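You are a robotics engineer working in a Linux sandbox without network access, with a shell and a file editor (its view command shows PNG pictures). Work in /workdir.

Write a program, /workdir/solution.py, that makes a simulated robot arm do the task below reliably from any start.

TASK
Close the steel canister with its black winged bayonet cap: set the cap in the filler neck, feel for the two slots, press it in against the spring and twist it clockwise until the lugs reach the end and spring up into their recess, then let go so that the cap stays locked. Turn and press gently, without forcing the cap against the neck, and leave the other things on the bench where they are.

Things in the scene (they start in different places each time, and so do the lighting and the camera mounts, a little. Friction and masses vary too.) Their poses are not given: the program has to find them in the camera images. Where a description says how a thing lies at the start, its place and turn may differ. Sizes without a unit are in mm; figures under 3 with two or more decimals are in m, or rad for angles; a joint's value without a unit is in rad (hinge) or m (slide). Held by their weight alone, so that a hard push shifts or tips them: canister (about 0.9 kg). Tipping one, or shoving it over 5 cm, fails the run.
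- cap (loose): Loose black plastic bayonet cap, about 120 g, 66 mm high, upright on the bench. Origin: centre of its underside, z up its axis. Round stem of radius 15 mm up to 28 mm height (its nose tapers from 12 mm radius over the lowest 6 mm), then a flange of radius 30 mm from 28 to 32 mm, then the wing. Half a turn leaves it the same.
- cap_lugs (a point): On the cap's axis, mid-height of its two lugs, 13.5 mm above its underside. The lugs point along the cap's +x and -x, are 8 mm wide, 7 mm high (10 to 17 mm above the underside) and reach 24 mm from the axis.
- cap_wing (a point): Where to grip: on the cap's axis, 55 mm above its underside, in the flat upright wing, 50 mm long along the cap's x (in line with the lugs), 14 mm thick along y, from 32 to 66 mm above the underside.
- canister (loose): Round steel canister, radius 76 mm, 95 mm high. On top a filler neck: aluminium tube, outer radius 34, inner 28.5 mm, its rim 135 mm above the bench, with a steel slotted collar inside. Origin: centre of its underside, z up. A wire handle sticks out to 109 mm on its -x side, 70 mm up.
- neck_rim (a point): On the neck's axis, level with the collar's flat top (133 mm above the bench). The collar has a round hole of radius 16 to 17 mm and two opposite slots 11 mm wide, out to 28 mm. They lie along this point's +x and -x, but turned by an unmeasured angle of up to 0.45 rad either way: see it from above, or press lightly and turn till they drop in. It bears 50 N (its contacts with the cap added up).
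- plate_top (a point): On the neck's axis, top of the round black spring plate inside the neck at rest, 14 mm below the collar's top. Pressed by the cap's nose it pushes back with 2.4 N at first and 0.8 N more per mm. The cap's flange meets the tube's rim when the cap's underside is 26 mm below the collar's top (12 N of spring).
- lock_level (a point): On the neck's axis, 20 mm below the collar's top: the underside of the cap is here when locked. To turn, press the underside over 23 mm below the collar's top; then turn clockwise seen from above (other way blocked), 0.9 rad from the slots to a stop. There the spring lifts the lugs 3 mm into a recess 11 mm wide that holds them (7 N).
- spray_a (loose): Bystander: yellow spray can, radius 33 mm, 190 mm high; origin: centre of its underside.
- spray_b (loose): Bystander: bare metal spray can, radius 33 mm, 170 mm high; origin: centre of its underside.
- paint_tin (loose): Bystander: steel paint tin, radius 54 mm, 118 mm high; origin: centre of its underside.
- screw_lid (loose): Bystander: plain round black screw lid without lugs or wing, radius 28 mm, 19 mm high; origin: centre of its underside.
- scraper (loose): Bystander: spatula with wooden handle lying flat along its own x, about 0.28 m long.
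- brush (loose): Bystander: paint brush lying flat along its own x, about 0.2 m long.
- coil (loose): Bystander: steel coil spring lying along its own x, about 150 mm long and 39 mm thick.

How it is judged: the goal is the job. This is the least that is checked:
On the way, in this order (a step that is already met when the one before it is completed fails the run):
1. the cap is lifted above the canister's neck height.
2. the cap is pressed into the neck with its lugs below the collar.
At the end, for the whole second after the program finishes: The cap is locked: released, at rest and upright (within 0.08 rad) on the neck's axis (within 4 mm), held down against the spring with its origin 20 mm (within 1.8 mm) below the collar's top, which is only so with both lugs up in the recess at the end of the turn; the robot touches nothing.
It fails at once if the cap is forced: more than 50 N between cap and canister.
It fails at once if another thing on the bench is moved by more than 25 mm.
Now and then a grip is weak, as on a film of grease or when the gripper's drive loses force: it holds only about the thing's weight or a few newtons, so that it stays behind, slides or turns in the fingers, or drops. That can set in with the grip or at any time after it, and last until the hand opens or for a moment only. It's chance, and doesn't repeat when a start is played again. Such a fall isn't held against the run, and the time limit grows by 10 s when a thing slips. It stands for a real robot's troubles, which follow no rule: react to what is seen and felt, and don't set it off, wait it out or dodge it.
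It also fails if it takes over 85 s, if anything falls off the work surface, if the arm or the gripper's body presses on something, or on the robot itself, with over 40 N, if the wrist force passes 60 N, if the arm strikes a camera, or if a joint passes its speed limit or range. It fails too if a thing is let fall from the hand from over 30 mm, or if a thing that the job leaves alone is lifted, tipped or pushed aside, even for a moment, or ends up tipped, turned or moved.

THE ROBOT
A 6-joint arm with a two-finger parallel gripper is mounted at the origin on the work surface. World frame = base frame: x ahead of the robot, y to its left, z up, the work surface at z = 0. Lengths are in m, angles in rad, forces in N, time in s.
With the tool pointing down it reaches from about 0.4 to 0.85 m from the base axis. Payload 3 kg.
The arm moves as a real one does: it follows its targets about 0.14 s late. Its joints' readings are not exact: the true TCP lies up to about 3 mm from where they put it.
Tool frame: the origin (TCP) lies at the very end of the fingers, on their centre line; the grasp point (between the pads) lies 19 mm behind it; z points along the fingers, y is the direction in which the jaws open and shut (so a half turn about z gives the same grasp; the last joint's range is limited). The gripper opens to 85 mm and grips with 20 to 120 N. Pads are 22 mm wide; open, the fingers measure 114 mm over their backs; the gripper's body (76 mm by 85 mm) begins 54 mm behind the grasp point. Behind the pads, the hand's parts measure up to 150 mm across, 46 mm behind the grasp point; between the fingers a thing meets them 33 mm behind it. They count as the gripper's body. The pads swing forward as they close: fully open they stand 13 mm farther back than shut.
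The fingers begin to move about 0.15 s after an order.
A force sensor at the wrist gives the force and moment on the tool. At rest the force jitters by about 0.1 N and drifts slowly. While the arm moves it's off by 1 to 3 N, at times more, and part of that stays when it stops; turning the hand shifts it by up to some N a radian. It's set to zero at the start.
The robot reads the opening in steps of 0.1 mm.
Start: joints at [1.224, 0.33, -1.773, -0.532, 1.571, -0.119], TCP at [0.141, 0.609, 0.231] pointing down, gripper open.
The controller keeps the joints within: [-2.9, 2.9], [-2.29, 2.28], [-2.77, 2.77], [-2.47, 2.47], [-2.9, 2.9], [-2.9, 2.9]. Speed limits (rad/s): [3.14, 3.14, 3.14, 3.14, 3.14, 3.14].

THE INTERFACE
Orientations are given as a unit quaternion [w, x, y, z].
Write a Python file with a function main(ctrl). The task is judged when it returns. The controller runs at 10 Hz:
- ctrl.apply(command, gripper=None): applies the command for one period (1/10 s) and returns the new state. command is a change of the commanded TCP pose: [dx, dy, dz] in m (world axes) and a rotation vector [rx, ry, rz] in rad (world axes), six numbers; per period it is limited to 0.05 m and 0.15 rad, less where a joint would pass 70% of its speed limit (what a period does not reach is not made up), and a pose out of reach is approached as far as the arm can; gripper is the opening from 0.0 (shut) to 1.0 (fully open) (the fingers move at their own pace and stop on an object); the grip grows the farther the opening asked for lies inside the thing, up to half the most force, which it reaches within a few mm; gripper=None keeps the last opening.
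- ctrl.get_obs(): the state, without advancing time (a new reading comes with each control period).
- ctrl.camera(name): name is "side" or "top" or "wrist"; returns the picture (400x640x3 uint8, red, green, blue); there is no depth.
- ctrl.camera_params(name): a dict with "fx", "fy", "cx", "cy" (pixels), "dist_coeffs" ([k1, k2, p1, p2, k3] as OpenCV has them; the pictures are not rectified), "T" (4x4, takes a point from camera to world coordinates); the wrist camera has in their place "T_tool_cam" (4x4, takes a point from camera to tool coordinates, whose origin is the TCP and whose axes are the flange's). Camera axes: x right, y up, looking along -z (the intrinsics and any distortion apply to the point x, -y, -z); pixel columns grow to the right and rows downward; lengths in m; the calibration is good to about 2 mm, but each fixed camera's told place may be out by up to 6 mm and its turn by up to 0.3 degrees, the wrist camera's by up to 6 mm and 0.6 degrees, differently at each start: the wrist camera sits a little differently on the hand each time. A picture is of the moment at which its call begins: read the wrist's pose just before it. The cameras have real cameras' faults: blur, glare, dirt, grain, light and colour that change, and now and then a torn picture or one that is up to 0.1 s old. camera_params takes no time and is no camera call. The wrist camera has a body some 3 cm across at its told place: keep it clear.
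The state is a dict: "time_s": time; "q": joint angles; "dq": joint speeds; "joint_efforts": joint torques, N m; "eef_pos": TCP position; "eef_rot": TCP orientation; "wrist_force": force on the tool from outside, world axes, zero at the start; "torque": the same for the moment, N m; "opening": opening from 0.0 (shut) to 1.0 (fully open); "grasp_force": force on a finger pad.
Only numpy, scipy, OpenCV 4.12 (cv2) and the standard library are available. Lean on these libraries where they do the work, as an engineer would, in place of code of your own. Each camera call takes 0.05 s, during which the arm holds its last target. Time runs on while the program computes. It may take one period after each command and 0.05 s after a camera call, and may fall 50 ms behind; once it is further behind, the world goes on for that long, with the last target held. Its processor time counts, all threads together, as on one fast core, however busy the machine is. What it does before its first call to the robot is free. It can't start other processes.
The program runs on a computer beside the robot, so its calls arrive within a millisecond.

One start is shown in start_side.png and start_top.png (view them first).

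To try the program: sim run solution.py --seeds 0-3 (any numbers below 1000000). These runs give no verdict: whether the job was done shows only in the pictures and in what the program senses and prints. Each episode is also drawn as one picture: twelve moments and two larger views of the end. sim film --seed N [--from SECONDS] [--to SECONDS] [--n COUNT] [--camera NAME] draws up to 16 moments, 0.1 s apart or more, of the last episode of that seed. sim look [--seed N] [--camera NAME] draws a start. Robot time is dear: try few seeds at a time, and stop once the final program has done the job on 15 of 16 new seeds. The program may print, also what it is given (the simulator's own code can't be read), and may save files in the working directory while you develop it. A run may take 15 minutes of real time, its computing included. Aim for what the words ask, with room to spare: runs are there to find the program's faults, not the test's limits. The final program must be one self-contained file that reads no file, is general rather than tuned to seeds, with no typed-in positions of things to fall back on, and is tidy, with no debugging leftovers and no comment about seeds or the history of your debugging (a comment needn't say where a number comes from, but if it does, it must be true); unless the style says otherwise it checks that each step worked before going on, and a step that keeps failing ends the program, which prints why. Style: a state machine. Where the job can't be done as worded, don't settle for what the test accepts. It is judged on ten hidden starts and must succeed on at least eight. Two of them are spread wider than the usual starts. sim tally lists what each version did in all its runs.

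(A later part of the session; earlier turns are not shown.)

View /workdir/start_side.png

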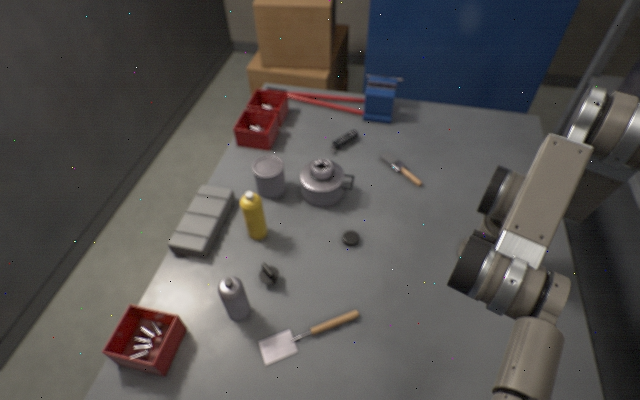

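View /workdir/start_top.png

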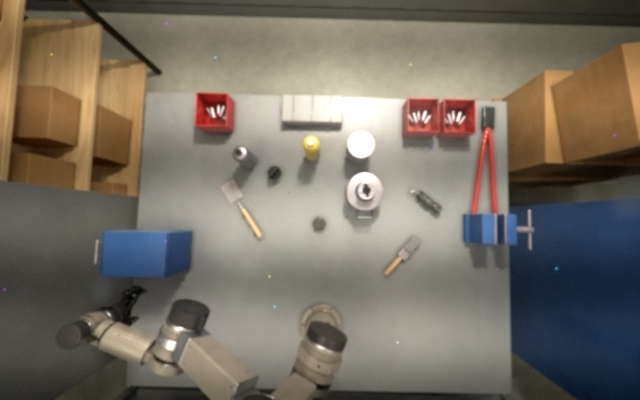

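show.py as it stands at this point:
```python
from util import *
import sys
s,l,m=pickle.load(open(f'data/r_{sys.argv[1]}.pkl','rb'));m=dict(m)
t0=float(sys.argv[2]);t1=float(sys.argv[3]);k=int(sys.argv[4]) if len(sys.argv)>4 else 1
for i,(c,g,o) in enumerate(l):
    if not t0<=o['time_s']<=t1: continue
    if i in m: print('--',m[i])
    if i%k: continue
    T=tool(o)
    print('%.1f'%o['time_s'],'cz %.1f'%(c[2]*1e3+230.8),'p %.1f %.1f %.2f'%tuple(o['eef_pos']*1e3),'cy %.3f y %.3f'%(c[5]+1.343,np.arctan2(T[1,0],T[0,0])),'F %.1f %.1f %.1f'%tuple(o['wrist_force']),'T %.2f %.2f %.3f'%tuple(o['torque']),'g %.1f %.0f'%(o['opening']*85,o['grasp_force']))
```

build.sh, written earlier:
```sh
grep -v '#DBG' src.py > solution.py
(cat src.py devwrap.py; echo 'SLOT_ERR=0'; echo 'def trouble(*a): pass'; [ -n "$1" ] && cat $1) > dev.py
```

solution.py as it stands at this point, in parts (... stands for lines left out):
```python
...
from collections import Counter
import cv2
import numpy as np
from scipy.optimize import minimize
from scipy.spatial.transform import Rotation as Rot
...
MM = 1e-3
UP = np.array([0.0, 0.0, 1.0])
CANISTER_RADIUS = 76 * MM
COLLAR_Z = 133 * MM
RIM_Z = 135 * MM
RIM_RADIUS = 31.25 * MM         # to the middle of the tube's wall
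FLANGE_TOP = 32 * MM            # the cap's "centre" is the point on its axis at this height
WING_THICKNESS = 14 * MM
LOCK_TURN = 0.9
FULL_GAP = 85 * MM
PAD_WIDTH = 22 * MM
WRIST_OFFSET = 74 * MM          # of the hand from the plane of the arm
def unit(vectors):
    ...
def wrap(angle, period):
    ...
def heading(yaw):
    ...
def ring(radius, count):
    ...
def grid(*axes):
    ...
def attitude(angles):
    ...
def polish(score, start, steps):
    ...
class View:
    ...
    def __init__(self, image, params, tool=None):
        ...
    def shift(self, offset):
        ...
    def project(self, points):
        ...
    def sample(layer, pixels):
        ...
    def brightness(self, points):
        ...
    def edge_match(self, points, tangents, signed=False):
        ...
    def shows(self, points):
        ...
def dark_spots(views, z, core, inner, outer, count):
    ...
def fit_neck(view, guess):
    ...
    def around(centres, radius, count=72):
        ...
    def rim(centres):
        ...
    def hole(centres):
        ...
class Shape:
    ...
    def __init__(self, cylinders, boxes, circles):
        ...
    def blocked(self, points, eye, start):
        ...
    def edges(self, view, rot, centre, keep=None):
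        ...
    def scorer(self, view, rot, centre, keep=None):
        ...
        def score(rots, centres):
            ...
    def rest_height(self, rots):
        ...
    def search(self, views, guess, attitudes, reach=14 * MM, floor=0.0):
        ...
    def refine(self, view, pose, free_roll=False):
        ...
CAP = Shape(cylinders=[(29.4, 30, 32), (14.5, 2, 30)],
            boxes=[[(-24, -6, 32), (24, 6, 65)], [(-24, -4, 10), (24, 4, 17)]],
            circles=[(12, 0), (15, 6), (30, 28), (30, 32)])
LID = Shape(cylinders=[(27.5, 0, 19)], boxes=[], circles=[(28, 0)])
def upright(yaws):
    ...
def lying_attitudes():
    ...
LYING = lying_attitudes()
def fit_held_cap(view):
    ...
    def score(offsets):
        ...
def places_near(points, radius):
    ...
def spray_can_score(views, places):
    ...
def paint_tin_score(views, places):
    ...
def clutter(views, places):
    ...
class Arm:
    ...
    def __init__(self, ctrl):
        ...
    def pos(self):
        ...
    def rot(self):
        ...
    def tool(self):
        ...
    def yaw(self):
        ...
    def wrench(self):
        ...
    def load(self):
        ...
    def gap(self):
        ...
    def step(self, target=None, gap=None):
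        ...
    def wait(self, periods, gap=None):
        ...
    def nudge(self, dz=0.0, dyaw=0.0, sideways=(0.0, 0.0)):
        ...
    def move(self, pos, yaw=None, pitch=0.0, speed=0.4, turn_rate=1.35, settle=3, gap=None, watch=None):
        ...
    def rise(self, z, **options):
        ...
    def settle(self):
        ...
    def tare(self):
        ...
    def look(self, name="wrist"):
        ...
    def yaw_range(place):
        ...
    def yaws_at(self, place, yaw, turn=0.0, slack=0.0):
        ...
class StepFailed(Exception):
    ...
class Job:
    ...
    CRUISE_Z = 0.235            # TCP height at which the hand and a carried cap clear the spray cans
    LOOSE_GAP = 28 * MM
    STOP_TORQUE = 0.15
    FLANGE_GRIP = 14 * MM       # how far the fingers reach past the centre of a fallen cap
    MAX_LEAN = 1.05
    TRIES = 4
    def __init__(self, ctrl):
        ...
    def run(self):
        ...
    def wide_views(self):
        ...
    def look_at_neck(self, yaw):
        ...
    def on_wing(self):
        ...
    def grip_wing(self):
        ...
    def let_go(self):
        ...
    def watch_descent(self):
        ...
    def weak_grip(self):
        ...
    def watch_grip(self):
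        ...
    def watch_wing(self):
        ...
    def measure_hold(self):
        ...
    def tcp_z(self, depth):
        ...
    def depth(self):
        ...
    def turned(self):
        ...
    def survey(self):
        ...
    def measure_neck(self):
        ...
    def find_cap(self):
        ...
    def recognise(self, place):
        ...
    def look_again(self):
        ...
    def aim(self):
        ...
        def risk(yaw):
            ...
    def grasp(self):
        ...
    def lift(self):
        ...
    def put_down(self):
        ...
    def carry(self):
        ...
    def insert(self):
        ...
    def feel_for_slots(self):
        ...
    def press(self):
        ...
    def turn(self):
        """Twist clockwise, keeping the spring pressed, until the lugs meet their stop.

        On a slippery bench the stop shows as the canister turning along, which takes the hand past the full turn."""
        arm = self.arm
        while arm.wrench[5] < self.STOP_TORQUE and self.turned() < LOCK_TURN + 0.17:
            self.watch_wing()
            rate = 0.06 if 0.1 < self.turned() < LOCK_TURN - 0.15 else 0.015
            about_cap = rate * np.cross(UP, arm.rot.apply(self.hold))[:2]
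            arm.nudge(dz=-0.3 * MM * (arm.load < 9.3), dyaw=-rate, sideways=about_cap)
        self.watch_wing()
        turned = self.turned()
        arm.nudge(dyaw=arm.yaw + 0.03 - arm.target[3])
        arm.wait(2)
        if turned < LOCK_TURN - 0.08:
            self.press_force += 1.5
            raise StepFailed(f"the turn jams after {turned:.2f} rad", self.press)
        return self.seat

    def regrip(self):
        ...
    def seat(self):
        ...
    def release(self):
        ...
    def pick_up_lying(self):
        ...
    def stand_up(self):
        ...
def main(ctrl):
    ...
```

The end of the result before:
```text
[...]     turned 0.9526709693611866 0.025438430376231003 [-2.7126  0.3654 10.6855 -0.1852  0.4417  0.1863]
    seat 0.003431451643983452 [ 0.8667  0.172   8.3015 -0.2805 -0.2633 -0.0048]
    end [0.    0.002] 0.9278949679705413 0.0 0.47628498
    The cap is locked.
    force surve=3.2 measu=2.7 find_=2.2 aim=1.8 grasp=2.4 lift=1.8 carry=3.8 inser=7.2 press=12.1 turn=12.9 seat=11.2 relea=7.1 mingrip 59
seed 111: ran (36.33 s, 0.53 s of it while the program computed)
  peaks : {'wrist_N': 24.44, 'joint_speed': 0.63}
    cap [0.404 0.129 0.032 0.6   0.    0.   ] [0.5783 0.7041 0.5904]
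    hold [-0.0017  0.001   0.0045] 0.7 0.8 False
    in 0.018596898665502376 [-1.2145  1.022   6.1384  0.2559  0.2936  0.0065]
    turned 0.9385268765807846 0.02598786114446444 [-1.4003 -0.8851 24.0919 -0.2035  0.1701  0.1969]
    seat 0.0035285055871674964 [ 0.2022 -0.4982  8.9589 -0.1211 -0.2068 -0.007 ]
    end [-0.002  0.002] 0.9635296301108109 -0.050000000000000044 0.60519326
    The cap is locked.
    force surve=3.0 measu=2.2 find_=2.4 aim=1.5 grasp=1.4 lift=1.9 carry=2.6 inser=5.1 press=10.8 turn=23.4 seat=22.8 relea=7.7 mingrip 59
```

```bash
cd /workdir; k=$(grep -A45 'seed 111: ran' o.txt | grep -m1 log | awk '{print $2}'); python3 show.py $k 27.5 33 | cut -c1-95; k=$(grep -A45 'seed 108: ran' o.txt | grep -m1 log | awk '{print $2}'); python3 show.py $k 30.8 33.5 | cut -c1-95
```

```text
27.5 cz 147.8 p 415.3 -244.9 149.51 cy 0.435 y 0.435 F -1.3 0.8 5.9 T 0.29 0.32 -0.007 g 13.0 6
27.6 cz 147.0 p 415.3 -244.9 148.73 cy 0.435 y 0.435 F -1.7 1.0 6.5 T 0.37 0.39 0.008 g 13.0 60
27.7 cz 146.2 p 415.3 -244.9 147.97 cy 0.435 y 0.435 F -2.1 1.3 7.0 T 0.45 0.44 0.005 g 13.0 60
27.8 cz 145.4 p 415.3 -244.9 147.19 cy 0.435 y 0.435 F -2.4 1.5 7.7 T 0.48 0.50 0.003 g 13.0 60
27.9 cz 145.1 p 415.3 -244.9 146.47 cy 0.435 y 0.435 F -2.4 1.9 8.1 T 0.56 0.56 -0.004 g 13.0 6
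28.0 cz 144.8 p 415.3 -244.9 145.99 cy 0.435 y 0.435 F -2.9 1.9 8.4 T 0.61 0.61 0.016 g 13.0 60
28.1 cz 144.5 p 415.3 -244.9 145.70 cy 0.435 y 0.435 F -3.1 2.0 8.8 T 0.64 0.65 -0.010 g 13.0 6
28.2 cz 144.2 p 415.3 -244.9 145.37 cy 0.435 y 0.435 F -3.1 2.1 9.0 T 0.65 0.67 -0.002 g 13.0 6
28.3 cz 143.9 p 415.3 -244.9 145.08 cy 0.435 y 0.435 F -3.1 2.3 9.2 T 0.68 0.70 -0.006 g 13.0 6
28.4 cz 143.6 p 415.3 -244.9 144.80 cy 0.435 y 0.435 F -3.4 2.5 9.4 T 0.71 0.73 0.007 g 13.0 60
28.5 cz 143.3 p 415.3 -244.9 144.51 cy 0.435 y 0.435 F -3.3 2.6 9.9 T 0.73 0.77 -0.001 g 13.0 6
-- turn
28.6 cz 143.3 p 415.3 -244.9 144.20 cy 0.420 y 0.433 F -3.5 2.7 9.8 T 0.74 0.79 0.020 g 13.0 60
28.7 cz 143.3 p 415.4 -245.0 144.22 cy 0.405 y 0.423 F -2.7 1.3 9.9 T 0.48 0.60 0.048 g 13.0 60
28.8 cz 143.3 p 415.5 -245.0 144.26 cy 0.390 y 0.410 F -1.6 0.4 10.0 T 0.29 0.36 0.037 g 13.0 6
28.9 cz 143.3 p 415.5 -245.0 144.28 cy 0.375 y 0.396 F -0.7 0.1 10.1 T 0.14 0.22 0.047 g 13.0 6
29.0 cz 143.3 p 415.5 -245.1 144.30 cy 0.360 y 0.381 F -0.6 -0.2 9.9 T 0.05 0.12 0.049 g 13.0 6
29.1 cz 143.3 p 415.5 -245.0 144.25 cy 0.345 y 0.366 F -0.2 -0.7 10.0 T 0.00 0.06 0.057 g 13.0 
29.2 cz 143.3 p 415.6 -245.1 144.27 cy 0.330 y 0.351 F -0.2 -1.1 10.0 T -0.03 0.02 0.054 g 13.0
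29.3 cz 143.3 p 415.6 -245.1 144.24 cy 0.315 y 0.336 F -0.1 -1.0 10.4 T -0.05 0.00 0.052 g 13.0
29.4 cz 143.3 p 415.6 -245.0 144.21 cy 0.300 y 0.321 F -0.1 -1.0 10.3 T -0.05 -0.01 0.037 g 13.
29.5 cz 143.3 p 415.5 -245.1 144.15 cy 0.240 y 0.300 F 0.0 -1.0 10.2 T -0.08 -0.05 0.052 g 13.0
29.6 cz 143.3 p 415.5 -245.1 144.09 cy 0.180 y 0.255 F 0.2 -1.0 9.7 T -0.08 -0.05 0.046 g 13.0 
29.7 cz 143.3 p 415.5 -245.0 143.98 cy 0.120 y 0.200 F 0.1 -0.8 10.4 T -0.09 -0.05 0.055 g 13.0
29.8 cz 143.3 p 415.5 -245.0 143.88 cy 0.060 y 0.141 F -0.1 -1.2 10.3 T -0.08 -0.05 0.047 g 13.
29.9 cz 143.3 p 415.5 -245.0 143.74 cy 0.000 y 0.082 F -0.1 -1.2 10.1 T -0.09 -0.06 0.056 g 13.
30.0 cz 143.3 p 415.4 -245.0 143.63 cy -0.060 y 0.022 F -0.3 -0.9 11.2 T -0.04 -0.00 0.046 g 13
30.1 cz 143.3 p 415.5 -245.0 143.62 cy -0.120 y -0.038 F -0.5 -0.6 13.0 T -0.01 -0.03 0.062 g 1
30.2 cz 143.3 p 415.5 -245.0 143.60 cy -0.180 y -0.098 F -0.8 -0.9 14.3 T -0.02 -0.03 0.075 g 1
30.3 cz 143.3 p 415.5 -245.1 143.60 cy -0.240 y -0.158 F -0.9 -1.0 15.6 T -0.04 -0.02 0.081 g 1
30.4 cz 143.3 p 415.6 -245.1 143.58 cy -0.300 y -0.218 F -0.7 -1.1 17.3 T -0.07 -0.00 0.093 g 1
30.5 cz 143.3 p 415.6 -245.1 143.56 cy -0.360 y -0.278 F -0.8 -0.5 18.3 T -0.05 0.01 0.098 g 13
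30.6 cz 143.3 p 415.6 -245.1 143.57 cy -0.420 y -0.337 F -0.9 -0.6 20.5 T -0.04 0.02 0.107 g 13
30.7 cz 143.3 p 415.6 -245.1 143.54 cy -0.435 y -0.392 F -1.0 -0.6 20.9 T -0.05 0.01 0.107 g 13
30.8 cz 143.3 p 415.6 -245.1 143.54 cy -0.450 y -0.422 F -1.4 -1.0 21.3 T -0.06 0.02 0.112 g 13
30.9 cz 143.3 p 415.6 -245.2 143.54 cy -0.465 y -0.442 F -0.7 -0.8 21.4 T -0.06 0.02 0.112 g 13
31.0 cz 143.3 p 415.7 -245.2 143.56 cy -0.480 y -0.458 F -1.0 -0.8 21.9 T -0.05 0.01 0.113 g 13
31.1 cz 143.3 p 415.6 -245.2 143.52 cy -0.495 y -0.473 F -0.8 -0.8 22.2 T -0.06 0.03 0.118 g 13
31.2 cz 143.3 p 415.7 -245.2 143.56 cy -0.510 y -0.489 F -0.7 -0.7 22.5 T -0.04 0.02 0.115 g 13
31.3 cz 143.3 p 415.7 -245.2 143.54 cy -0.525 y -0.503 F -1.6 -1.4 22.8 T -0.20 0.16 0.194 g 13
31.4 cz 143.3 p 415.6 -245.2 143.54 cy -0.473 y -0.511 F -3.4 -3.1 23.0 T -0.55 0.47 0.274 g 13
31.5 cz 143.3 p 415.6 -245.2 143.53 cy -0.473 y -0.495 F -1.5 -2.1 23.1 T -0.25 0.14 -0.118 g 1
31.6 cz 143.3 p 415.7 -245.2 143.54 cy -0.473 y -0.484 F -0.9 -1.1 22.9 T -0.12 -0.04 -0.123 g 
-- seat
31.7 cz 144.1 p 415.7 -245.2 143.56 cy -0.473 y -0.481 F -0.7 -0.9 22.8 T -0.08 -0.07 -0.130 g 
31.8 cz 144.9 p 415.7 -245.2 143.53 cy -0.473 y -0.480 F -0.7 -1.0 22.8 T -0.08 -0.06 -0.121 g 
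31.9 cz 145.7 p 415.7 -245.2 143.53 cy -0.473 y -0.480 F -0.6 -0.9 22.7 T -0.07 -0.09 -0.123 g 
32.0 cz 146.5 p 415.7 -245.2 143.54 cy -0.473 y -0.479 F -0.7 -0.9 22.8 T -0.07 -0.08 -0.119 g 
32.1 cz 147.3 p 415.5 -245.1 143.57 cy -0.473 y -0.479 F 3.6 -4.2 16.3 T -0.80 -0.97 -0.045 g 1
32.2 cz 148.1 p 415.2 -244.7 143.63 cy -0.473 y -0.479 F 3.3 -3.8 11.7 T -0.74 -0.85 -0.017 g 1
32.3 cz 148.9 p 415.0 -244.6 143.95 cy -0.473 y -0.479 F 2.7 -3.4 10.2 T -0.62 -0.78 -0.005 g 1
32.4 cz 149.7 p 415.0 -244.6 144.55 cy -0.473 y -0.479 F 1.9 -2.6 9.8 T -0.49 -0.61 -0.005 g 13
32.5 cz 150.1 p 415.1 -244.7 145.11 cy -0.473 y -0.479 F 1.3 -2.3 9.3 T -0.36 -0.49 -0.026 g 13
32.6 cz 150.4 p 415.1 -244.7 145.50 cy -0.473 y -0.479 F 0.8 -1.5 8.9 T -0.26 -0.38 -0.012 g 13
32.7 cz 150.8 p 415.1 -244.7 145.79 cy -0.473 y -0.479 F 0.5 -1.4 8.7 T -0.21 -0.30 -0.013 g 13
32.8 cz 151.1 p 415.1 -244.7 146.06 cy -0.473 y -0.479 F 0.2 -1.4 8.4 T -0.15 -0.26 -0.023 g 13
32.9 cz 151.5 p 415.1 -244.8 146.35 cy -0.473 y -0.479 F 0.1 -1.2 8.0 T -0.15 -0.22 -0.007 g 13
30.8 cz 146.3 p 543.8 -45.2 147.27 cy -0.667 y -0.584 F -2.9 -1.2 9.6 T -0.17 0.81 0.086 g 12.7
30.9 cz 146.3 p 543.8 -45.2 147.21 cy -0.727 y -0.639 F -3.3 -1.8 9.1 T -0.23 0.72 0.061 g 12.7
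31.0 cz 146.3 p 543.8 -45.2 147.18 cy -0.787 y -0.698 F -2.7 -1.3 9.4 T -0.24 0.65 0.086 g 12.7
31.1 cz 146.3 p 543.8 -45.2 147.10 cy -0.847 y -0.757 F -1.8 -1.3 9.6 T -0.21 0.44 0.071 g 12.7
31.2 cz 146.3 p 543.8 -45.2 147.06 cy -0.907 y -0.817 F -0.9 -1.4 10.3 T -0.14 0.28 0.060 g 12.
31.3 cz 146.3 p 543.8 -45.2 147.02 cy -0.967 y -0.877 F -1.1 -1.2 10.0 T -0.08 0.26 0.068 g 12.
31.4 cz 146.3 p 543.8 -45.2 146.98 cy -1.027 y -0.937 F -0.5 -0.7 9.7 T -0.08 0.16 0.067 g 12.7
31.5 cz 146.3 p 543.8 -45.2 146.97 cy -1.087 y -0.997 F 0.4 -0.8 9.8 T -0.08 -0.03 0.060 g 12.7
31.6 cz 146.3 p 543.8 -45.2 146.93 cy -1.147 y -1.057 F 0.2 -0.8 10.0 T -0.09 -0.05 0.071 g 12.
31.7 cz 146.3 p 543.7 -45.1 146.89 cy -1.207 y -1.117 F 0.7 -1.3 10.1 T -0.12 -0.08 0.057 g 12.
31.8 cz 146.3 p 543.8 -45.2 146.88 cy -1.267 y -1.176 F 0.8 -0.9 9.5 T -0.10 -0.11 0.059 g 12.7
31.9 cz 146.3 p 543.7 -45.1 146.85 cy -1.282 y -1.230 F 0.6 -0.7 10.3 T -0.09 -0.11 0.052 g 12.
32.0 cz 146.3 p 543.8 -45.1 146.88 cy -1.297 y -1.261 F 0.5 -1.1 10.8 T -0.12 -0.12 0.059 g 12.
32.1 cz 146.3 p 543.8 -45.2 146.87 cy -1.312 y -1.281 F 1.0 -1.1 10.3 T -0.10 -0.12 0.076 g 12.
32.2 cz 146.3 p 543.7 -45.2 146.88 cy -1.327 y -1.297 F 0.7 -1.2 10.2 T -0.11 -0.14 0.059 g 12.
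32.3 cz 146.3 p 543.8 -45.2 146.86 cy -1.342 y -1.312 F 0.7 -1.2 10.6 T -0.11 -0.13 0.066 g 12.
32.4 cz 146.3 p 543.8 -45.2 146.88 cy -1.357 y -1.327 F 0.3 -1.0 10.1 T -0.11 -0.12 0.072 g 12.
32.5 cz 146.3 p 543.7 -45.2 146.87 cy -1.372 y -1.342 F -0.5 -1.2 11.0 T -0.13 0.12 0.115 g 12.
32.6 cz 146.3 p 543.7 -45.1 146.88 cy -1.387 y -1.357 F -2.0 -1.2 11.2 T -0.13 0.34 0.230 g 12.
32.7 cz 146.3 p 543.7 -45.2 146.86 cy -1.327 y -1.365 F -1.5 -1.3 11.0 T -0.13 0.26 0.242 g 12.
32.8 cz 146.3 p 543.7 -45.2 146.87 cy -1.327 y -1.343 F -0.5 -0.9 10.7 T -0.09 0.07 -0.046 g 12
32.9 cz 146.3 p 543.7 -45.2 146.87 cy -1.327 y -1.331 F -0.4 -1.1 11.0 T -0.09 0.13 -0.047 g 12
-- seat
33.0 cz 147.1 p 543.7 -45.2 146.88 cy -1.327 y -1.327 F -0.4 -1.1 11.0 T -0.08 0.13 -0.047 g 12
33.1 cz 147.9 p 543.7 -45.2 146.87 cy -1.327 y -1.326 F -0.7 -1.1 10.9 T -0.09 0.13 -0.053 g 12
33.2 cz 148.7 p 543.7 -45.2 146.86 cy -1.327 y -1.325 F -0.6 -1.0 11.0 T -0.09 0.13 -0.040 g 12
33.3 cz 149.5 p 543.7 -45.1 146.84 cy -1.327 y -1.325 F -0.6 -1.2 10.9 T -0.08 0.13 -0.059 g 12
33.4 cz 150.3 p 543.6 -45.1 146.70 cy -1.327 y -1.325 F 5.3 -0.3 18.5 T -0.04 -1.21 -0.033 g 12
33.5 cz 151.1 p 543.1 -45.0 146.76 cy -1.327 y -1.325 F 6.3 -2.3 14.1 T -0.40 -1.39 -0.005 g 12
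```

```bash
cd /workdir; python3 - <<'E'
s=open('/workdir/src.py').read()
a='''            about_cap = rate * np.cross(UP, arm.rot.apply(self.hold))[:2]
            arm.nudge(dz=-0.3 * MM * (arm.load < 9.3), dyaw=-rate, sideways=about_cap)
'''
assert a in s
s=s.replace(a,'''            too_light, too_heavy = arm.load < 9.0, arm.load > self.press_force + 4.0
            arm.nudge(dz=(0.8 * too_heavy - 0.25 * too_light) * MM, dyaw=-rate)
''')
open('/workdir/src.py','w').write(s)
E
sh build.sh; awk 'length>120' solution.py; python3 -m pyflakes solution.py; wc -l solution.py; sed -n '/^class Arm/,$p' solution.py
```

```text
930 solution.py
class Arm:
    """Moves the hand in poses (x, y, z, yaw, pitch); pitch turns it about the jaws' axis, 0 being straight down."""

    def __init__(self, ctrl):
        self.ctrl, self.obs = ctrl, ctrl.get_obs()
        ahead = self.tool[:3, 0]
        self.target = np.r_[self.pos, np.arctan2(ahead[1], ahead[0]), 0.0]
        self.commanded = self.pos, self.rot
        self.camera_offset = np.zeros(3)
        self.zero = np.zeros(6)

    @property
    def pos(self):
        return np.array(self.obs["eef_pos"])

    @property
    def rot(self):
        return Rot.from_quat(self.obs["eef_rot"], scalar_first=True)

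    @property
    def tool(self):
        pose = np.eye(4)
        pose[:3, :3] = self.rot.as_matrix()
        pose[:3, 3] = self.pos
        return pose

    @property
    def yaw(self):
        ahead = self.tool[:3, 0]
        return self.target[3] + wrap(np.arctan2(ahead[1], ahead[0]) - self.target[3], 2 * np.pi)

    @property
    def wrench(self):
        return np.r_[self.obs["wrist_force"], self.obs["torque"]] - self.zero

    @property
    def load(self):
        """The upward force on the hand."""
        return self.wrench[2]

    @property
    def gap(self):
        return self.obs["opening"] * FULL_GAP

    def step(self, target=None, gap=None):
        if target is not None:
            self.target = np.array(target, float)
        pos, rot = self.target[:3], Rot.from_euler("ZYX", [*self.target[3:], np.pi])
        change = np.r_[pos - self.commanded[0], (rot * self.commanded[1].inv()).as_rotvec()]
        self.obs = self.ctrl.apply(change, None if gap is None else gap / FULL_GAP)
        self.commanded = pos, rot

    def wait(self, periods, gap=None):
        for _ in range(periods):
            self.step(gap=gap)

    def nudge(self, dz=0.0, dyaw=0.0, sideways=(0.0, 0.0)):
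        self.step(self.target + (*sideways, dz, dyaw, 0.0))

    def move(self, pos, yaw=None, pitch=0.0, speed=0.4, turn_rate=1.35, settle=3, gap=None, watch=None):
        start = self.target
        change = np.r_[pos, start[3] if yaw is None else yaw, pitch] - start
        periods = 1 + int(10 * max(np.linalg.norm(change[:3]) / speed, np.linalg.norm(change[3:]) / turn_rate))
        rates = np.convolve(np.ones(periods), np.ones(min(4, periods)))
        for share in np.r_[np.cumsum(rates) / rates.sum(), np.ones(settle)]:
            self.step(start + share * change, gap)
            if watch:
                watch()

    def rise(self, z, **options):
        if self.target[2] < z:
            self.move((*self.target[:2], z), pitch=self.target[4], settle=0, **options)

    def settle(self):
        """Wait for the joints, which stick, to bring the hand to its target.

        If it stays away, the controller has cut an earlier step short, and the rest is commanded again."""
        for _ in range(3):
            for _ in range(12):
                error = self.commanded[0] - self.pos
                angle = (self.commanded[1] * self.rot.inv()).magnitude()
                if np.linalg.norm(error[:2]) < 0.7 * MM and abs(error[2]) < 1.5 * MM and angle < 0.006:
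                    return
                self.step()
            if np.linalg.norm(error) < 1.8 * MM and angle < 0.01:
                return
            self.commanded = self.pos, self.rot

    def tare(self):
        readings = []
        for _ in range(3):
            self.step()
            readings.append(self.wrench)
        self.zero = self.zero + np.mean(readings[1:], 0)

    def look(self, name="wrist"):
        """A view from the median of three frames, which leaves out a torn one."""
        self.obs = self.ctrl.get_obs()
        tool = self.tool if name == "wrist" else None
        a, b, c = (cv2.cvtColor(self.ctrl.camera(name), cv2.COLOR_RGB2GRAY) for _ in range(3))
        view = View(np.float32(np.clip(c, np.minimum(a, b), np.maximum(a, b))), self.ctrl.camera_params(name), tool)
        if tool is not None:
            view.shift(self.camera_offset)
        return view

    @staticmethod
    def yaw_range(place):
        """The least and greatest yaw that the last joint allows with the hand down over a place."""
        base = np.arctan2(place[1], place[0]) - np.arcsin(WRIST_OFFSET / np.hypot(*place[:2]))
        return base - 2.86, base + 2.86

    def yaws_at(self, place, yaw, turn=0.0, slack=0.0):
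        """The yaws, half turns apart and nearest first, that are in range with a clockwise turn to follow."""
        low, high = self.yaw_range(place)
        options = wrap(yaw, np.pi) + np.pi * np.arange(-2, 3)
        options = options[(options - turn > low - slack) & (options < high + slack)]
        return sorted(options, key=lambda option: abs(option - self.target[3]))


# ---------------------------------------------------------------- the job

class StepFailed(Exception):
    """Raised with the reason and the state from which to go on, or None if there is no way on."""


class Job:
    """The state machine: each state is a method that returns the next state, or None when the job is done.

    A depth is that of the cap's underside below the collar's top."""

    CRUISE_Z = 0.235            # TCP height at which the hand and a carried cap clear the spray cans
    LOOSE_GAP = 28 * MM
    STOP_TORQUE = 0.15
    FLANGE_GRIP = 14 * MM       # how far the fingers reach past the centre of a fallen cap
    MAX_LEAN = 1.05
    TRIES = 4

    def __init__(self, ctrl):
        self.arm = Arm(ctrl)
        self.failures = Counter()
        self.views = []             # wide views of the bench
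        self.neck = self.slot = None
        self.cap = None             # pose (x, y, z, yaw, tip, roll) of the cap where it was last seen at rest
        self.others = []            # dark things that are known not to be the cap
        self.dropped = False
        self.clearance = 4 * MM     # from the fingertips to the flange
        self.hold = None            # the cap's centre in the tool frame
        self.was_weak = False       # whether the grip has lost force since it was taken
        self.slot_yaw = None        # the hand's yaw with the lugs in the slots, once they have gone in
        self.press_force = 10.8     # the spring's force with the lugs clear of the collar and the flange of the rim

    def run(self):
        state = self.survey
        while state:
            print(f"{self.arm.obs['time_s']:5.1f} s  {state.__name__}")
            try:
                state = state()
            except StepFailed as failure:
                reason, fallback = failure.args
                self.failures[state.__name__] += 1
                if fallback is None or self.failures[state.__name__] >= self.TRIES:
                    print(f"Giving up in '{state.__name__}': {reason}.")
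                    return
                print(f"         {reason}")
                state = fallback
        print("The cap is locked.")

    # ---- helpers

    def wide_views(self):
        arm = self.arm
        self.views = [arm.look("top"), arm.look("side")]
        arm.rise(0.33)
        for y in sorted((0.2, -0.15), key=lambda y: abs(y - arm.target[1])):
            arm.move((0.56, y, 0.33), 0.0, speed=0.45, settle=2, gap=FULL_GAP)
            self.views.append(arm.look())

    def look_at_neck(self, yaw):
        self.arm.move((*self.neck - 0.02 * heading(yaw), 0.21), yaw)
        return self.arm.look()

    def on_wing(self):
        return abs(self.arm.gap - WING_THICKNESS + 0.5 * MM) < 2 * MM

    def grip_wing(self):
        arm = self.arm
        arm.wait(2, gap=WING_THICKNESS - 3 * MM)
        arm.wait(3, gap=0.0)
        if not self.on_wing():
            if arm.gap < 3 * MM and not self.dropped:
                self.others = [self.cap[:2]]
            raise StepFailed(f"the fingers shut to {arm.gap / MM:.1f} mm, not on the wing", self.look_again)

    def let_go(self):
        arm = self.arm
        arm.wait(5, gap=0.07 if arm.pos[2] > COLLAR_Z else 0.04)
        arm.rise(arm.pos[2] + 0.045, speed=0.12)

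    def watch_descent(self):
        if self.arm.load > 6.0:
            self.clearance += 5 * MM
            self.arm.rise(self.arm.pos[2] + 0.03)
            raise StepFailed("the hand met something on its way down", self.look_again)

    def weak_grip(self):
        return self.arm.obs["grasp_force"] < 35

    def watch_grip(self):
        self.was_weak |= self.weak_grip()
        if self.arm.gap < WING_THICKNESS - 3 * MM:
            self.dropped = True
            raise StepFailed("the cap has dropped from the fingers", self.look_again)

    def watch_wing(self):
        if not self.on_wing():
            raise StepFailed("the wing turns in the fingers", self.regrip)

    def measure_hold(self):
        """Bring the cap's place in the hand up to date from a picture."""
        centre, sight, score = fit_held_cap(self.arm.look())
        slide = centre[2] - self.hold[2]
        if score > 0.3:
            has_slid = slide > (2 * MM if self.was_weak else 6 * MM)
            self.hold = centre if has_slid else centre - sight * slide / sight[2]

    def tcp_z(self, depth):
        return COLLAR_Z - depth + FLANGE_TOP + self.hold[2]

    def depth(self):
        return self.tcp_z(0.0) - self.arm.pos[2]

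    def turned(self):
        return self.slot_yaw - self.arm.yaw

    # ---- finding the neck and the cap

    def survey(self):
        self.wide_views()
        holes = dark_spots(self.views, COLLAR_Z, 12 * MM, 20 * MM, 30 * MM, 2)
        self.neck = holes[self.failures["measure_neck"] // 2, :2]       # the runner-up after two failures
        return self.measure_neck

    def measure_neck(self):
        """Look at the neck from three sides, which also tells how the wrist camera sits on the hand."""
        rows, centres, slots = [], [], []
        for yaw in (-1.2, 0.0, 1.4):
            view = self.look_at_neck(yaw)
            fit = fit_neck(view, self.neck)
            if fit is None:
                raise StepFailed("the neck's rim and hole are not to be seen", self.survey)
            rows.append(np.c_[np.eye(3, 2), -view.tool[:3, :3]])
            centres.append(fit[0] - RIM_Z * UP)
            slots.append(fit[1])
        rows, centres = np.vstack(rows), np.concatenate(centres)
        solution = np.linalg.lstsq(rows, centres, rcond=None)[0]
        if abs(rows @ solution - centres).reshape(3, 3)[:, :2].max() > 2 * MM:
            raise StepFailed("the views of the neck disagree", self.measure_neck)
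        self.neck, self.arm.camera_offset = solution[:2], solution[2:]
        self.slot = slots[0] + np.median(wrap(np.array(slots) - slots[0], np.pi))
        for view in self.views[2:]:
            view.shift(self.arm.camera_offset)
        return self.find_cap

    def find_cap(self):
        """Go through the dark round things until one has the cap's shape."""
        arm = self.arm
        arm.rise(self.CRUISE_Z)
        spots = dark_spots(self.views, FLANGE_TOP, 24 * MM, 36 * MM, 46 * MM, 6)
        ranked = []
        for *place, darkness in spots:
            if all(np.linalg.norm(np.subtract(place, other)) > 0.025 for other in self.others) and len(ranked) < 3:
                views = [view for view in self.views[2:] if view.shows(np.r_[place, FLANGE_TOP])] or self.views[:2]
                cap = CAP.search(views, place, upright(np.arange(0, np.pi, 0.3)))[1]
                lid = LID.search(views, place, upright(0.0))[1]
                ranked.append((darkness + cap + 2 * min(0.0, cap - 0.7 * lid), *place))
        for _, *place in sorted(ranked, reverse=True):
            if self.recognise(np.array(place)):
                if not self.dropped:
                    self.others = [spot[:2] for spot in spots if np.linalg.norm(spot[:2] - self.cap[:2]) > 0.05]
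                self.slot_yaw = None
                return self.aim if self.cap[4] == 0 else self.pick_up_lying
        raise StepFailed("the cap is nowhere to be seen", self.look_again)

    def recognise(self, place):
        """Look at a place from the side and from above, and take the pose if the cap is there."""
        arm = self.arm
        views = []
        side = np.copysign(0.17, arm.target[1] - place[1])
        for dy, yaw in [(side, 0.5)] + [(-side, 0.0)] * self.dropped + [(0.0, 0.0)]:
            arm.move((np.clip(place[0], 0.36, 0.78), place[1] + dy, self.CRUISE_Z), yaw, settle=2, gap=FULL_GAP)
            views.append(arm.look())
        pose, score = CAP.search(views, place, upright(np.arange(0, np.pi, 0.1)))
        if self.dropped:
            pose, score = max((pose, score), CAP.search(views, place, LYING), key=lambda fit: fit[1])
        nearby = pose[3:] + upright(np.arange(-2, 3) * 0.06)
        fits = [CAP.refine(view, CAP.search([view], pose, nearby, 6 * MM)[0], pose[4] != 0) for view in views]
        outline = max(match for _, match in fits)      # glare can hide the outline in one view
        lid = LID.search(views, place, upright(0.0))[1]
        if score < 0.25 or outline < 0.3 or score < 0.58 * lid:
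            return False
        self.cap = pose if pose[4] == 0 else fits[-1][0]
        self.views += views
        return True

    def look_again(self):
        """After a mishap: see whether the cap sits in the neck, or else where the neck and the cap are now."""
        arm = self.arm
        if arm.gap < self.LOOSE_GAP - 2 * MM:
            self.let_go()
        arm.rise(self.CRUISE_Z)
        yaw = np.clip(arm.target[3], -1.0, 1.0)
        arm.move((*self.neck - 0.02 * heading(yaw), self.CRUISE_Z), yaw, gap=FULL_GAP)
        view = arm.look()
        fit = fit_neck(view, self.neck)
        depth = 13 * MM if self.slot_yaw is None else 21 * MM
        pose, score = CAP.search([view], self.neck, upright(np.arange(0, np.pi, 0.1)), floor=COLLAR_Z - depth)
        if score > (0.25 if fit is None else 0.35):
            self.cap = pose
            return self.aim
        if fit is None:
            raise StepFailed("the neck is not open, nor is the cap upright in it", self.look_again)
        self.neck, self.slot = fit[0][:2], fit[1]
        self.wide_views()
        return self.find_cap

    # ---- taking the cap to the neck

    def aim(self):
        """Bring the hand down over the cap, its camera on the side away from spray cans, and look closely.

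        A yaw a little out of range will do, as the shutting fingers turn the cap the rest of the way."""
        arm = self.arm
        place, floor = self.cap[:2], self.cap[2] - FLANGE_TOP
        low, high = arm.yaw_range(place)

        def risk(yaw):
            cans = spray_can_score(self.views, places_near([place + 0.105 * heading(yaw - 0.23)], 0.04))
            return max(cans, 0.12) + 0.01 * abs(yaw - arm.target[3]) + 0.05 * (not low < yaw < high)

        if floor > 0.05:
            yaw = arm.yaws_at(place, self.cap[3], LOCK_TURN + 0.3)[0]
        else:
            yaw = min(arm.yaws_at(place, self.cap[3], slack=0.25), key=risk)
        if abs(np.clip(yaw, low, high) - arm.target[3]) > 0.3:
            arm.rise(self.CRUISE_Z)
        behind = place - 0.015 * heading(yaw)
        arm.move((*behind, arm.target[2]), np.clip(yaw, low, high), settle=0, gap=self.LOOSE_GAP)
        arm.move((*behind, self.cap[2] + 0.07), speed=0.3)
        arm.settle()
        view = arm.look()
        pose, score = CAP.search([view], place, upright(yaw + np.arange(-7, 8) * 0.05), 10 * MM, floor)
        self.cap, _ = CAP.refine(view, pose)
        if score < 0.2:
            self.dropped = True
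            raise StepFailed("from close by it does not look like the upright cap", self.look_again)
        return self.grasp

    def grasp(self):
        arm = self.arm
        self.cap[3] = np.clip(self.cap[3], *arm.yaw_range(self.cap))
        centre, yaw = self.cap[:3], self.cap[3]
        arm.move(centre + 0.045 * UP, yaw, speed=0.15, settle=2, gap=self.LOOSE_GAP)
        arm.settle()
        arm.tare()
        arm.move(centre + (self.clearance + 6 * MM) * UP, speed=0.06, settle=0, watch=self.watch_descent)
        arm.move(centre + self.clearance * UP, speed=0.02, watch=self.watch_descent)
        arm.settle()
        self.hold, self.was_weak = (centre - arm.pos) @ arm.tool[:3, :3], False
        self.grip_wing()
        if self.slot_yaw is not None:
            self.slot_yaw = yaw + wrap(self.slot - yaw - LOCK_TURN / 2, np.pi) + LOCK_TURN / 2
            return self.press
        return self.lift

    def lift(self):
        """Lift a little and check that the cap comes along in a firm grip."""
        arm = self.arm
        arm.move(arm.target[:3] + 10 * MM * UP, speed=0.05, settle=4)
        left_behind = arm.load > -0.7 and fit_held_cap(arm.look())[0][2] > self.hold[2] + 5 * MM
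        if left_behind or self.weak_grip() or not self.on_wing():
            raise StepFailed("the grip does not hold the cap", self.put_down)
        return self.carry

    def put_down(self):
        """Stand the cap where it came from and let go of it."""
        arm = self.arm
        standing = self.cap[:3] + self.hold[2] * UP
        carried = np.linalg.norm(standing[:2] - arm.pos[:2]) > 0.02
        if carried:
            arm.rise(self.CRUISE_Z, watch=self.watch_grip)
            arm.move((*standing[:2], self.CRUISE_Z), self.cap[3], settle=0, watch=self.watch_grip)
            arm.move(standing + 8 * MM * UP, speed=0.2, watch=self.watch_grip)
        arm.tare()
        while arm.load < 2.5 and arm.pos[2] > standing[2] - MM:
            arm.nudge(dz=-0.8 * MM)
        self.let_go()
        return self.look_again if carried else self.aim

    def carry(self):
        arm = self.arm
        arm.rise(self.CRUISE_Z, speed=0.33, watch=self.watch_grip)
        yaw = arm.yaws_at(self.neck, self.slot, LOCK_TURN + 0.3)[0]
        arm.move((*self.neck, self.CRUISE_Z), yaw, settle=2, watch=self.watch_grip)
        arm.settle()
        self.watch_grip()
        self.measure_hold()
        over = self.neck - (arm.tool[:3, :3] @ self.hold)[:2]
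        arm.move((*over, self.tcp_z(-7 * MM)), speed=0.15, settle=2, watch=self.watch_grip)
        arm.settle()
        arm.tare()
        return self.insert

    # ---- locking

    def insert(self):
        """Lower the cap until something pushes back: the soft spring plate, or else the hard collar."""
        arm = self.arm
        while arm.load < 5.0:
            self.watch_grip()
            if self.depth() > 24 * MM + self.hold[2]:
                raise StepFailed("nothing pushes back on the cap", self.look_again)
            arm.nudge(dz=-0.8 * MM)
        arm.wait(2)
        if arm.load < 3.5:      # it was only the tapered nose finding its way in
            return self.insert
        if arm.load < 9.0:
            self.slot_yaw = arm.yaw
            return self.press
        if self.depth() < 5 * MM:
            raise StepFailed("the cap's nose misses the hole", self.put_down)
        raise StepFailed("the lugs rest on the collar", self.feel_for_slots)

    def feel_for_slots(self):
        """Rest the lugs lightly on the collar and turn to either side until they drop in."""
        arm = self.arm
        collar, start = arm.pos[2], arm.target[3]
        while arm.load > 2.0 and arm.target[2] < collar + 10 * MM:
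            arm.nudge(dz=MM)
        arm.move((*arm.target[:2], collar + 2 * MM), speed=0.03, settle=5)
        while arm.load < 3.0 and arm.pos[2] > collar - 2 * MM:
            arm.nudge(dz=-0.2 * MM)
        arm.wait(2)
        resting = arm.load
        for swing in (0.2, -0.2, 0.55, -0.55):
            while (start + swing - arm.target[3]) * swing > 0:
                if arm.load < max(0.4 * resting, 1.5):
                    self.slot = arm.target[3]
                    return self.insert
                arm.nudge(dyaw=np.copysign(0.025, swing))
        raise StepFailed("the lugs find no slots", self.put_down)

    def press(self):
        """Press on until the spring's force tells that the lugs are below the collar.

        The force is a gauge of depth that stays true when the cap slides in the fingers."""
        arm = self.arm
        while arm.load < self.press_force + 2.0 * (self.depth() < 23.5 * MM):
            if self.depth() > 32 * MM + self.hold[2]:
                self.slot_yaw = None
                raise StepFailed("the spring does not push back", self.look_again)
            arm.nudge(dz=-0.8 * MM if arm.load < 8.5 else -0.3 * MM)
        return self.turn

    def turn(self):
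        """Twist clockwise, keeping the spring pressed, until the lugs meet their stop.

        On a slippery bench the stop shows as the canister turning along, which takes the hand past the full turn."""
        arm = self.arm
        while arm.wrench[5] < self.STOP_TORQUE and self.turned() < LOCK_TURN + 0.17:
            self.watch_wing()
            rate = 0.06 if 0.1 < self.turned() < LOCK_TURN - 0.15 else 0.015
            too_light, too_heavy = arm.load < 9.0, arm.load > self.press_force + 4.0
            arm.nudge(dz=(0.8 * too_heavy - 0.25 * too_light) * MM, dyaw=-rate)
        self.watch_wing()
        turned = self.turned()
        arm.nudge(dyaw=arm.yaw + 0.03 - arm.target[3])
        arm.wait(2)
        if turned < LOCK_TURN - 0.08:
            self.press_force += 1.5
            raise StepFailed(f"the turn jams after {turned:.2f} rad", self.press)
        return self.seat

    def regrip(self):
        """Line the fingers up with the wing, open them and shut them again; their tips keep the cap down."""
        arm = self.arm
        lag = max(0.0, arm.gap - WING_THICKNESS) / PAD_WIDTH
        arm.nudge(dyaw=arm.yaw + np.copysign(min(lag, 0.1), arm.yaw - arm.target[3]) - arm.target[3])
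        arm.wait(4, gap=self.LOOSE_GAP + 4 * MM)
        self.grip_wing()
        return self.press

    def seat(self):
        """Let the spring lift the lugs into the recess: only there does it follow the hand up for over 3 mm."""
        arm = self.arm
        low = arm.pos[2]
        for _ in range(30):
            risen = arm.pos[2] - low
            if arm.load < 6.5 or risen > 3 * MM:
                break
            arm.nudge(dz=0.8 * MM if risen < 0.5 * MM else 0.35 * MM, sideways=0.05 * MM * arm.wrench[:2])
        arm.wait(2)
        if arm.load < 4.5 and arm.pos[2] - low < 3.3 * MM:
            self.slot_yaw = arm.yaw + LOCK_TURN - 0.05
            raise StepFailed("the lugs do not rise into the recess", self.press)
        return self.release

    def release(self):
        """Let go, and see that the cap stays in the neck as it was left."""
        yaw = self.arm.yaw
        self.let_go()
        view = self.look_at_neck(yaw)
        pose, score = CAP.search([view], self.neck, upright(yaw + np.arange(-6, 7) * 0.05), floor=COLLAR_Z - 20 * MM)
        if score < 0.15 or abs(pose[3] - yaw) > 0.22:
            raise StepFailed("the cap did not stay as it was left", self.look_again)
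        return None

    # ---- standing a fallen cap up

    def pick_up_lying(self):
        """Grip the fallen cap from above, across its flange."""
        arm = self.arm
        centre, axis = self.cap[:3], self.cap[3]
        yaw = max(arm.yaws_at(centre, axis), key=lambda yaw: np.cos(yaw - axis))
        hand = centre[:2] + np.outer([-0.07, 0.07], heading(yaw + np.pi / 2))
        parts = np.vstack([hand, centre[:2] + 0.085 * heading(yaw - 0.23)])
        if (np.linalg.norm(hand - self.neck, axis=1).min() < CANISTER_RADIUS
                or paint_tin_score(self.views, places_near(hand, 0.06)) > 0.24
                or spray_can_score(self.views, places_near(parts, 0.038)) > 0.24):
            raise StepFailed("there is no room for the hand around the fallen cap", None)
        behind = centre[:2] - 0.015 * heading(yaw)
        arm.move((*behind, arm.target[2]), yaw, settle=0, gap=FULL_GAP)
        arm.move((*behind, 0.1))
        view = arm.look()
        rolls = LYING[(LYING[:, 0] == 0) & ((LYING[:, 1] > np.pi / 2) == (self.cap[4] > np.pi / 2))]
        pose, score = CAP.search([view], centre, np.vstack([rolls + (axis + k * 0.1, 0, 0) for k in range(-4, 5)]))
        self.cap, _ = CAP.refine(view, pose, free_roll=True)
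        if score < 0.25:
            raise StepFailed("from close by it does not look like the fallen cap", self.look_again)
        centre, yaw = self.cap[:3], yaw + self.cap[3] - axis
        arm.move((*centre[:2], 0.07), yaw, speed=0.15, settle=1)
        arm.settle()
        arm.tare()
        arm.move(centre - self.FLANGE_GRIP * UP, speed=0.08, settle=2, watch=self.watch_descent)
        arm.wait(5, gap=0.05)
        if not 52 * MM < arm.gap < 64 * MM:
            arm.wait(4, gap=FULL_GAP)
            raise StepFailed("the fingers are not on the fallen cap's flange", self.look_again)
        arm.step(gap=0.0)
        return self.stand_up

    def stand_up(self):
        """Lean the hand over a bare patch of bench to raise the cap's axis, and set the cap down there.

        A cap that lay on its wing comes to lie on its stem, and stands after a second pass."""
        arm = self.arm
        tip, roll = self.cap[4:]
        lean, sense = min(tip, self.MAX_LEAN), np.sign(np.cos(arm.yaw - self.cap[3]))
        places = grid(np.arange(0.44, 0.51, 0.02), np.arange(0.06, 0.23, 0.02))
        crowding = np.maximum(0.0, 0.2 - np.linalg.norm(places - self.neck, axis=1))
        place = places[np.argmin(clutter(self.views[1:4], places) + 5 * crowding)]
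        axis = np.arctan2(place[1], place[0]) - np.pi / 2
        yaw, pitch = axis + np.pi * (sense < 0), -sense * lean
        height = CAP.rest_height(attitude([axis, tip - lean, roll]))
        tcp = np.r_[place, height] - Rot.from_euler("ZY", [yaw, pitch]).apply(self.FLANGE_GRIP * UP)
        nearby = np.linalg.norm(place - arm.pos[:2]) < 0.03 and abs(yaw - arm.yaw) < 0.6
        arm.rise(0.06 if nearby else self.CRUISE_Z, watch=self.watch_grip)
        if not nearby:
            arm.move((*tcp[:2], self.CRUISE_Z), yaw, settle=0, watch=self.watch_grip)
        arm.move(tcp + 14 * MM * UP, yaw, pitch, speed=0.2, turn_rate=0.8, settle=2, watch=self.watch_grip)
        arm.settle()
        arm.tare()
        while arm.load < 2.0 and arm.pos[2] > tcp[2] - 8 * MM:
            arm.nudge(dz=-1.5 * MM if arm.pos[2] > tcp[2] + 6 * MM else -0.8 * MM)
        arm.wait(5, gap=FULL_GAP)
        arm.rise(0.07, speed=0.2)
        arm.move((*place, 0.12), yaw, turn_rate=0.8, settle=0)
        if tip - lean > 0.3:
            self.cap = np.r_[place, height, axis, tip - lean, roll]
            return self.pick_up_lying
        self.cap = np.r_[place, FLANGE_TOP, axis + roll, 0.0, 0.0]
        return self.aim


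def main(ctrl):
    Job(ctrl).run()
```

```bash
cd /workdir; sim run solution.py --seeds 200-207 > o1.txt; sim run solution.py --seeds 208-215 > o2.txt; cat o1.txt o2.txt | grep -E -e '^seed.*(ran|stop)' -e peaks -e '^             ' -e Giving -e locked -e Error | sed 's/(forces smoothed.*limit)//' | paste -s | sed 's/\tseed/\nseed/g; s/  */ /g'; grep -h drawn o1.txt o2.txt | awk '{print $NF}' > pl.txt; python3 -c "
import cv2,numpy as np
t=[]
for f in open('pl.txt').read().split():
    im=cv2.imread(f)[675:];t.append(np.hstack([cv2.resize(im[100:330,150:420],(240,205)),cv2.resize(im[90:330,690:1060],(260,205))]))
cv2.imwrite('m.png',np.vstack([np.hstack(t[i:i+4]) for i in range(0,16,4)]))"
```

View /workdir/m.png

```text
seed 200: ran (38.0 s, 0.4 s of it while the program computed)	 peaks : {'wrist_N': 11.51, 'joint_speed': 0.6}	 The cap is locked.
seed 201: ran (35.54 s, 0.34 s of it while the program computed)	 peaks : {'wrist_N': 16.87, 'joint_speed': 0.52}	 The cap is locked.
seed 202: ran (36.88 s, 0.38 s of it while the program computed)	 peaks : {'wrist_N': 11.05, 'joint_speed': 0.65}	 The cap is locked.
seed 203: ran (37.89 s, 0.39 s of it while the program computed)	 peaks : {'wrist_N': 10.69, 'joint_speed': 0.52}	 The cap is locked.
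seed 204: ran (50.38 s, 0.38 s of it while the program computed)	 peaks : {'wrist_N': 11.06, 'joint_speed': 0.51}	 the grip does not hold the cap	 the grip does not hold the cap	 The cap is locked.
seed 205: ran (36.68 s, 0.38 s of it while the program computed)	 peaks : {'wrist_N': 12.04, 'joint_speed': 0.49}	 The cap is locked.
seed 206: ran (37.81 s, 0.41 s of it while the program computed)	 peaks : {'wrist_N': 11.33, 'joint_speed': 0.63}	 The cap is locked.
seed 207: ran (37.65 s, 0.35 s of it while the program computed)	 peaks : {'wrist_N': 11.9, 'joint_speed': 0.62}	 The cap is locked.
seed 208: ran (36.1 s, 0.4 s of it while the program computed)	 peaks : {'wrist_N': 11.21, 'joint_speed': 0.59}	 The cap is locked.
seed 209: ran (36.48 s, 0.38 s of it while the program computed)	 peaks : {'wrist_N': 12.08, 'joint_speed': 0.57}	 The cap is locked.
seed 210: ran (36.26 s, 0.36 s of it while the program computed)	 peaks : {'wrist_N': 11.83, 'joint_speed': 0.51}	 The cap is locked.
seed 211: ran (36.19 s, 0.39 s of it while the program computed)	 peaks : {'wrist_N': 11.61, 'joint_speed': 0.61}	 The cap is locked.
seed 212: ran (44.6 s, 0.45 s of it while the program computed)	 peaks : {'wrist_N': 17.83, 'joint_speed': 0.56}	 the grip does not hold the cap	 The cap is locked.
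seed 213: ran (36.45 s, 0.35 s of it while the program computed)	 peaks : {'wrist_N': 12.03, 'joint_speed': 0.57}	 The cap is locked.
seed 214: ran (36.43 s, 0.53 s of it while the program computed)	 peaks : {'wrist_N': 11.06, 'joint_speed': 0.52}	 The cap is locked.
seed 215: ran (36.59 s, 0.39 s of it while the program computed)	 peaks : {'wrist_N': 10.94, 'joint_speed': 0.64}	 The cap is locked.
```

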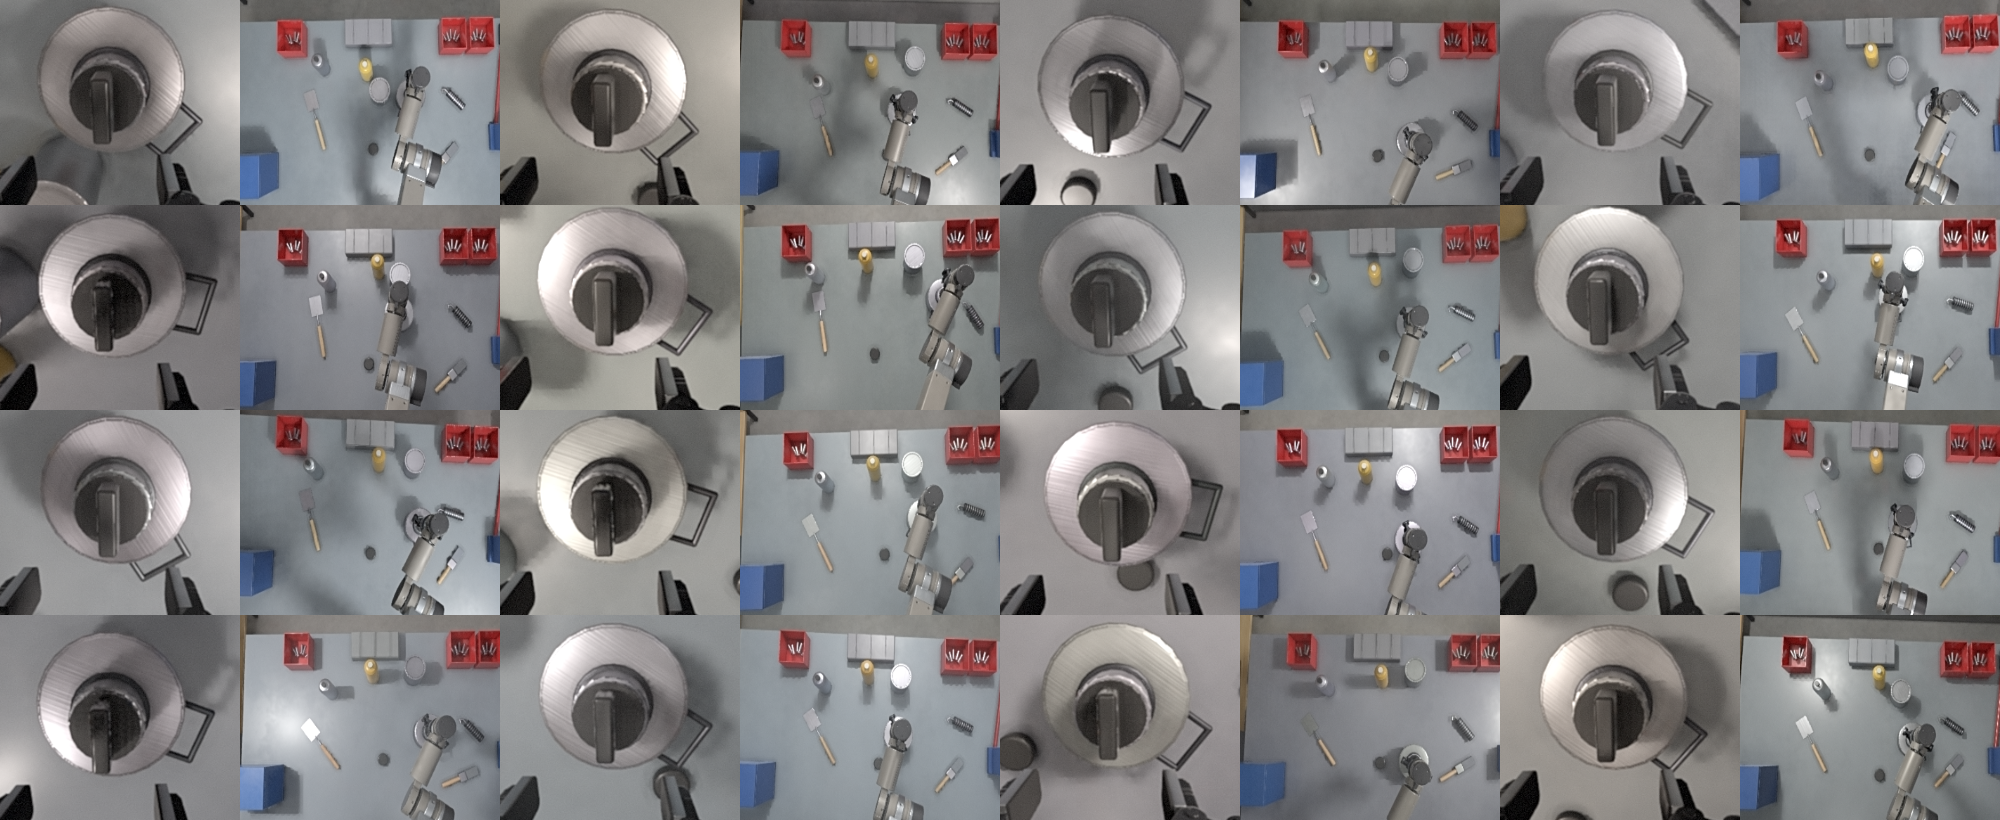

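```bash
cd /workdir && sim tally; python3 -m py_compile solution.py && wc -l solution.py; grep -n -i -E "DBG|seed|open\(" solution.py
```

```text
versions 1-5: 17 runs
version 6, dev.py: 6 runs, on seeds 4-9; peak wrist force 11 N, highest fall 0 mm, largest shift of a thing to be left alone 0 mm
version 7, dev.py: 12 runs, on seeds 10-21; peak wrist force 12 N, highest fall 0 mm, largest shift of a thing to be left alone 29 mm
version 8, dev.py: 1 runs, on seeds 12; peak wrist force 26 N, highest fall 0 mm, largest shift of a thing to be left alone 0 mm
version 9, dev.py: 1 runs, on seeds 22; peak wrist force 8 N, highest fall 165 mm, largest shift of a thing to be left alone 0 mm
version 10, dev.py: 4 runs, on seeds 22-25; peak wrist force 61 N, highest fall 165 mm, largest shift of a thing to be left alone 0 mm
version 11, dev.py: 4 runs, on seeds 24-27; peak wrist force 61 N, highest fall 164 mm, largest shift of a thing to be left alone 4 mm
version 12, dev.py: 1 runs, on seeds 27; peak wrist force 4 N, highest fall 164 mm, largest shift of a thing to be left alone 0 mm
version 13, dev.py: 1 runs, on seeds 14; peak wrist force 11 N, highest fall 15 mm, largest shift of a thing to be left alone 0 mm
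version 14, dev.py: 1 runs, on seeds 24; peak wrist force 18 N, highest fall 0 mm, largest shift of a thing to be left alone 0 mm
version 15, dev.py: 1 runs, on seeds 28; peak wrist force 10 N, highest fall 0 mm, largest shift of a thing to be left alone 0 mm
version 16, dev.py: 12 runs, on seeds 100-111; peak wrist force 24 N, highest fall 0 mm, largest shift of a thing to be left alone 0 mm
version 17, solution.py as it stands: 16 runs, on seeds 200-215; peak wrist force 18 N, highest fall 0 mm, largest shift of a thing to be left alone 0 mm
930 solution.py
```

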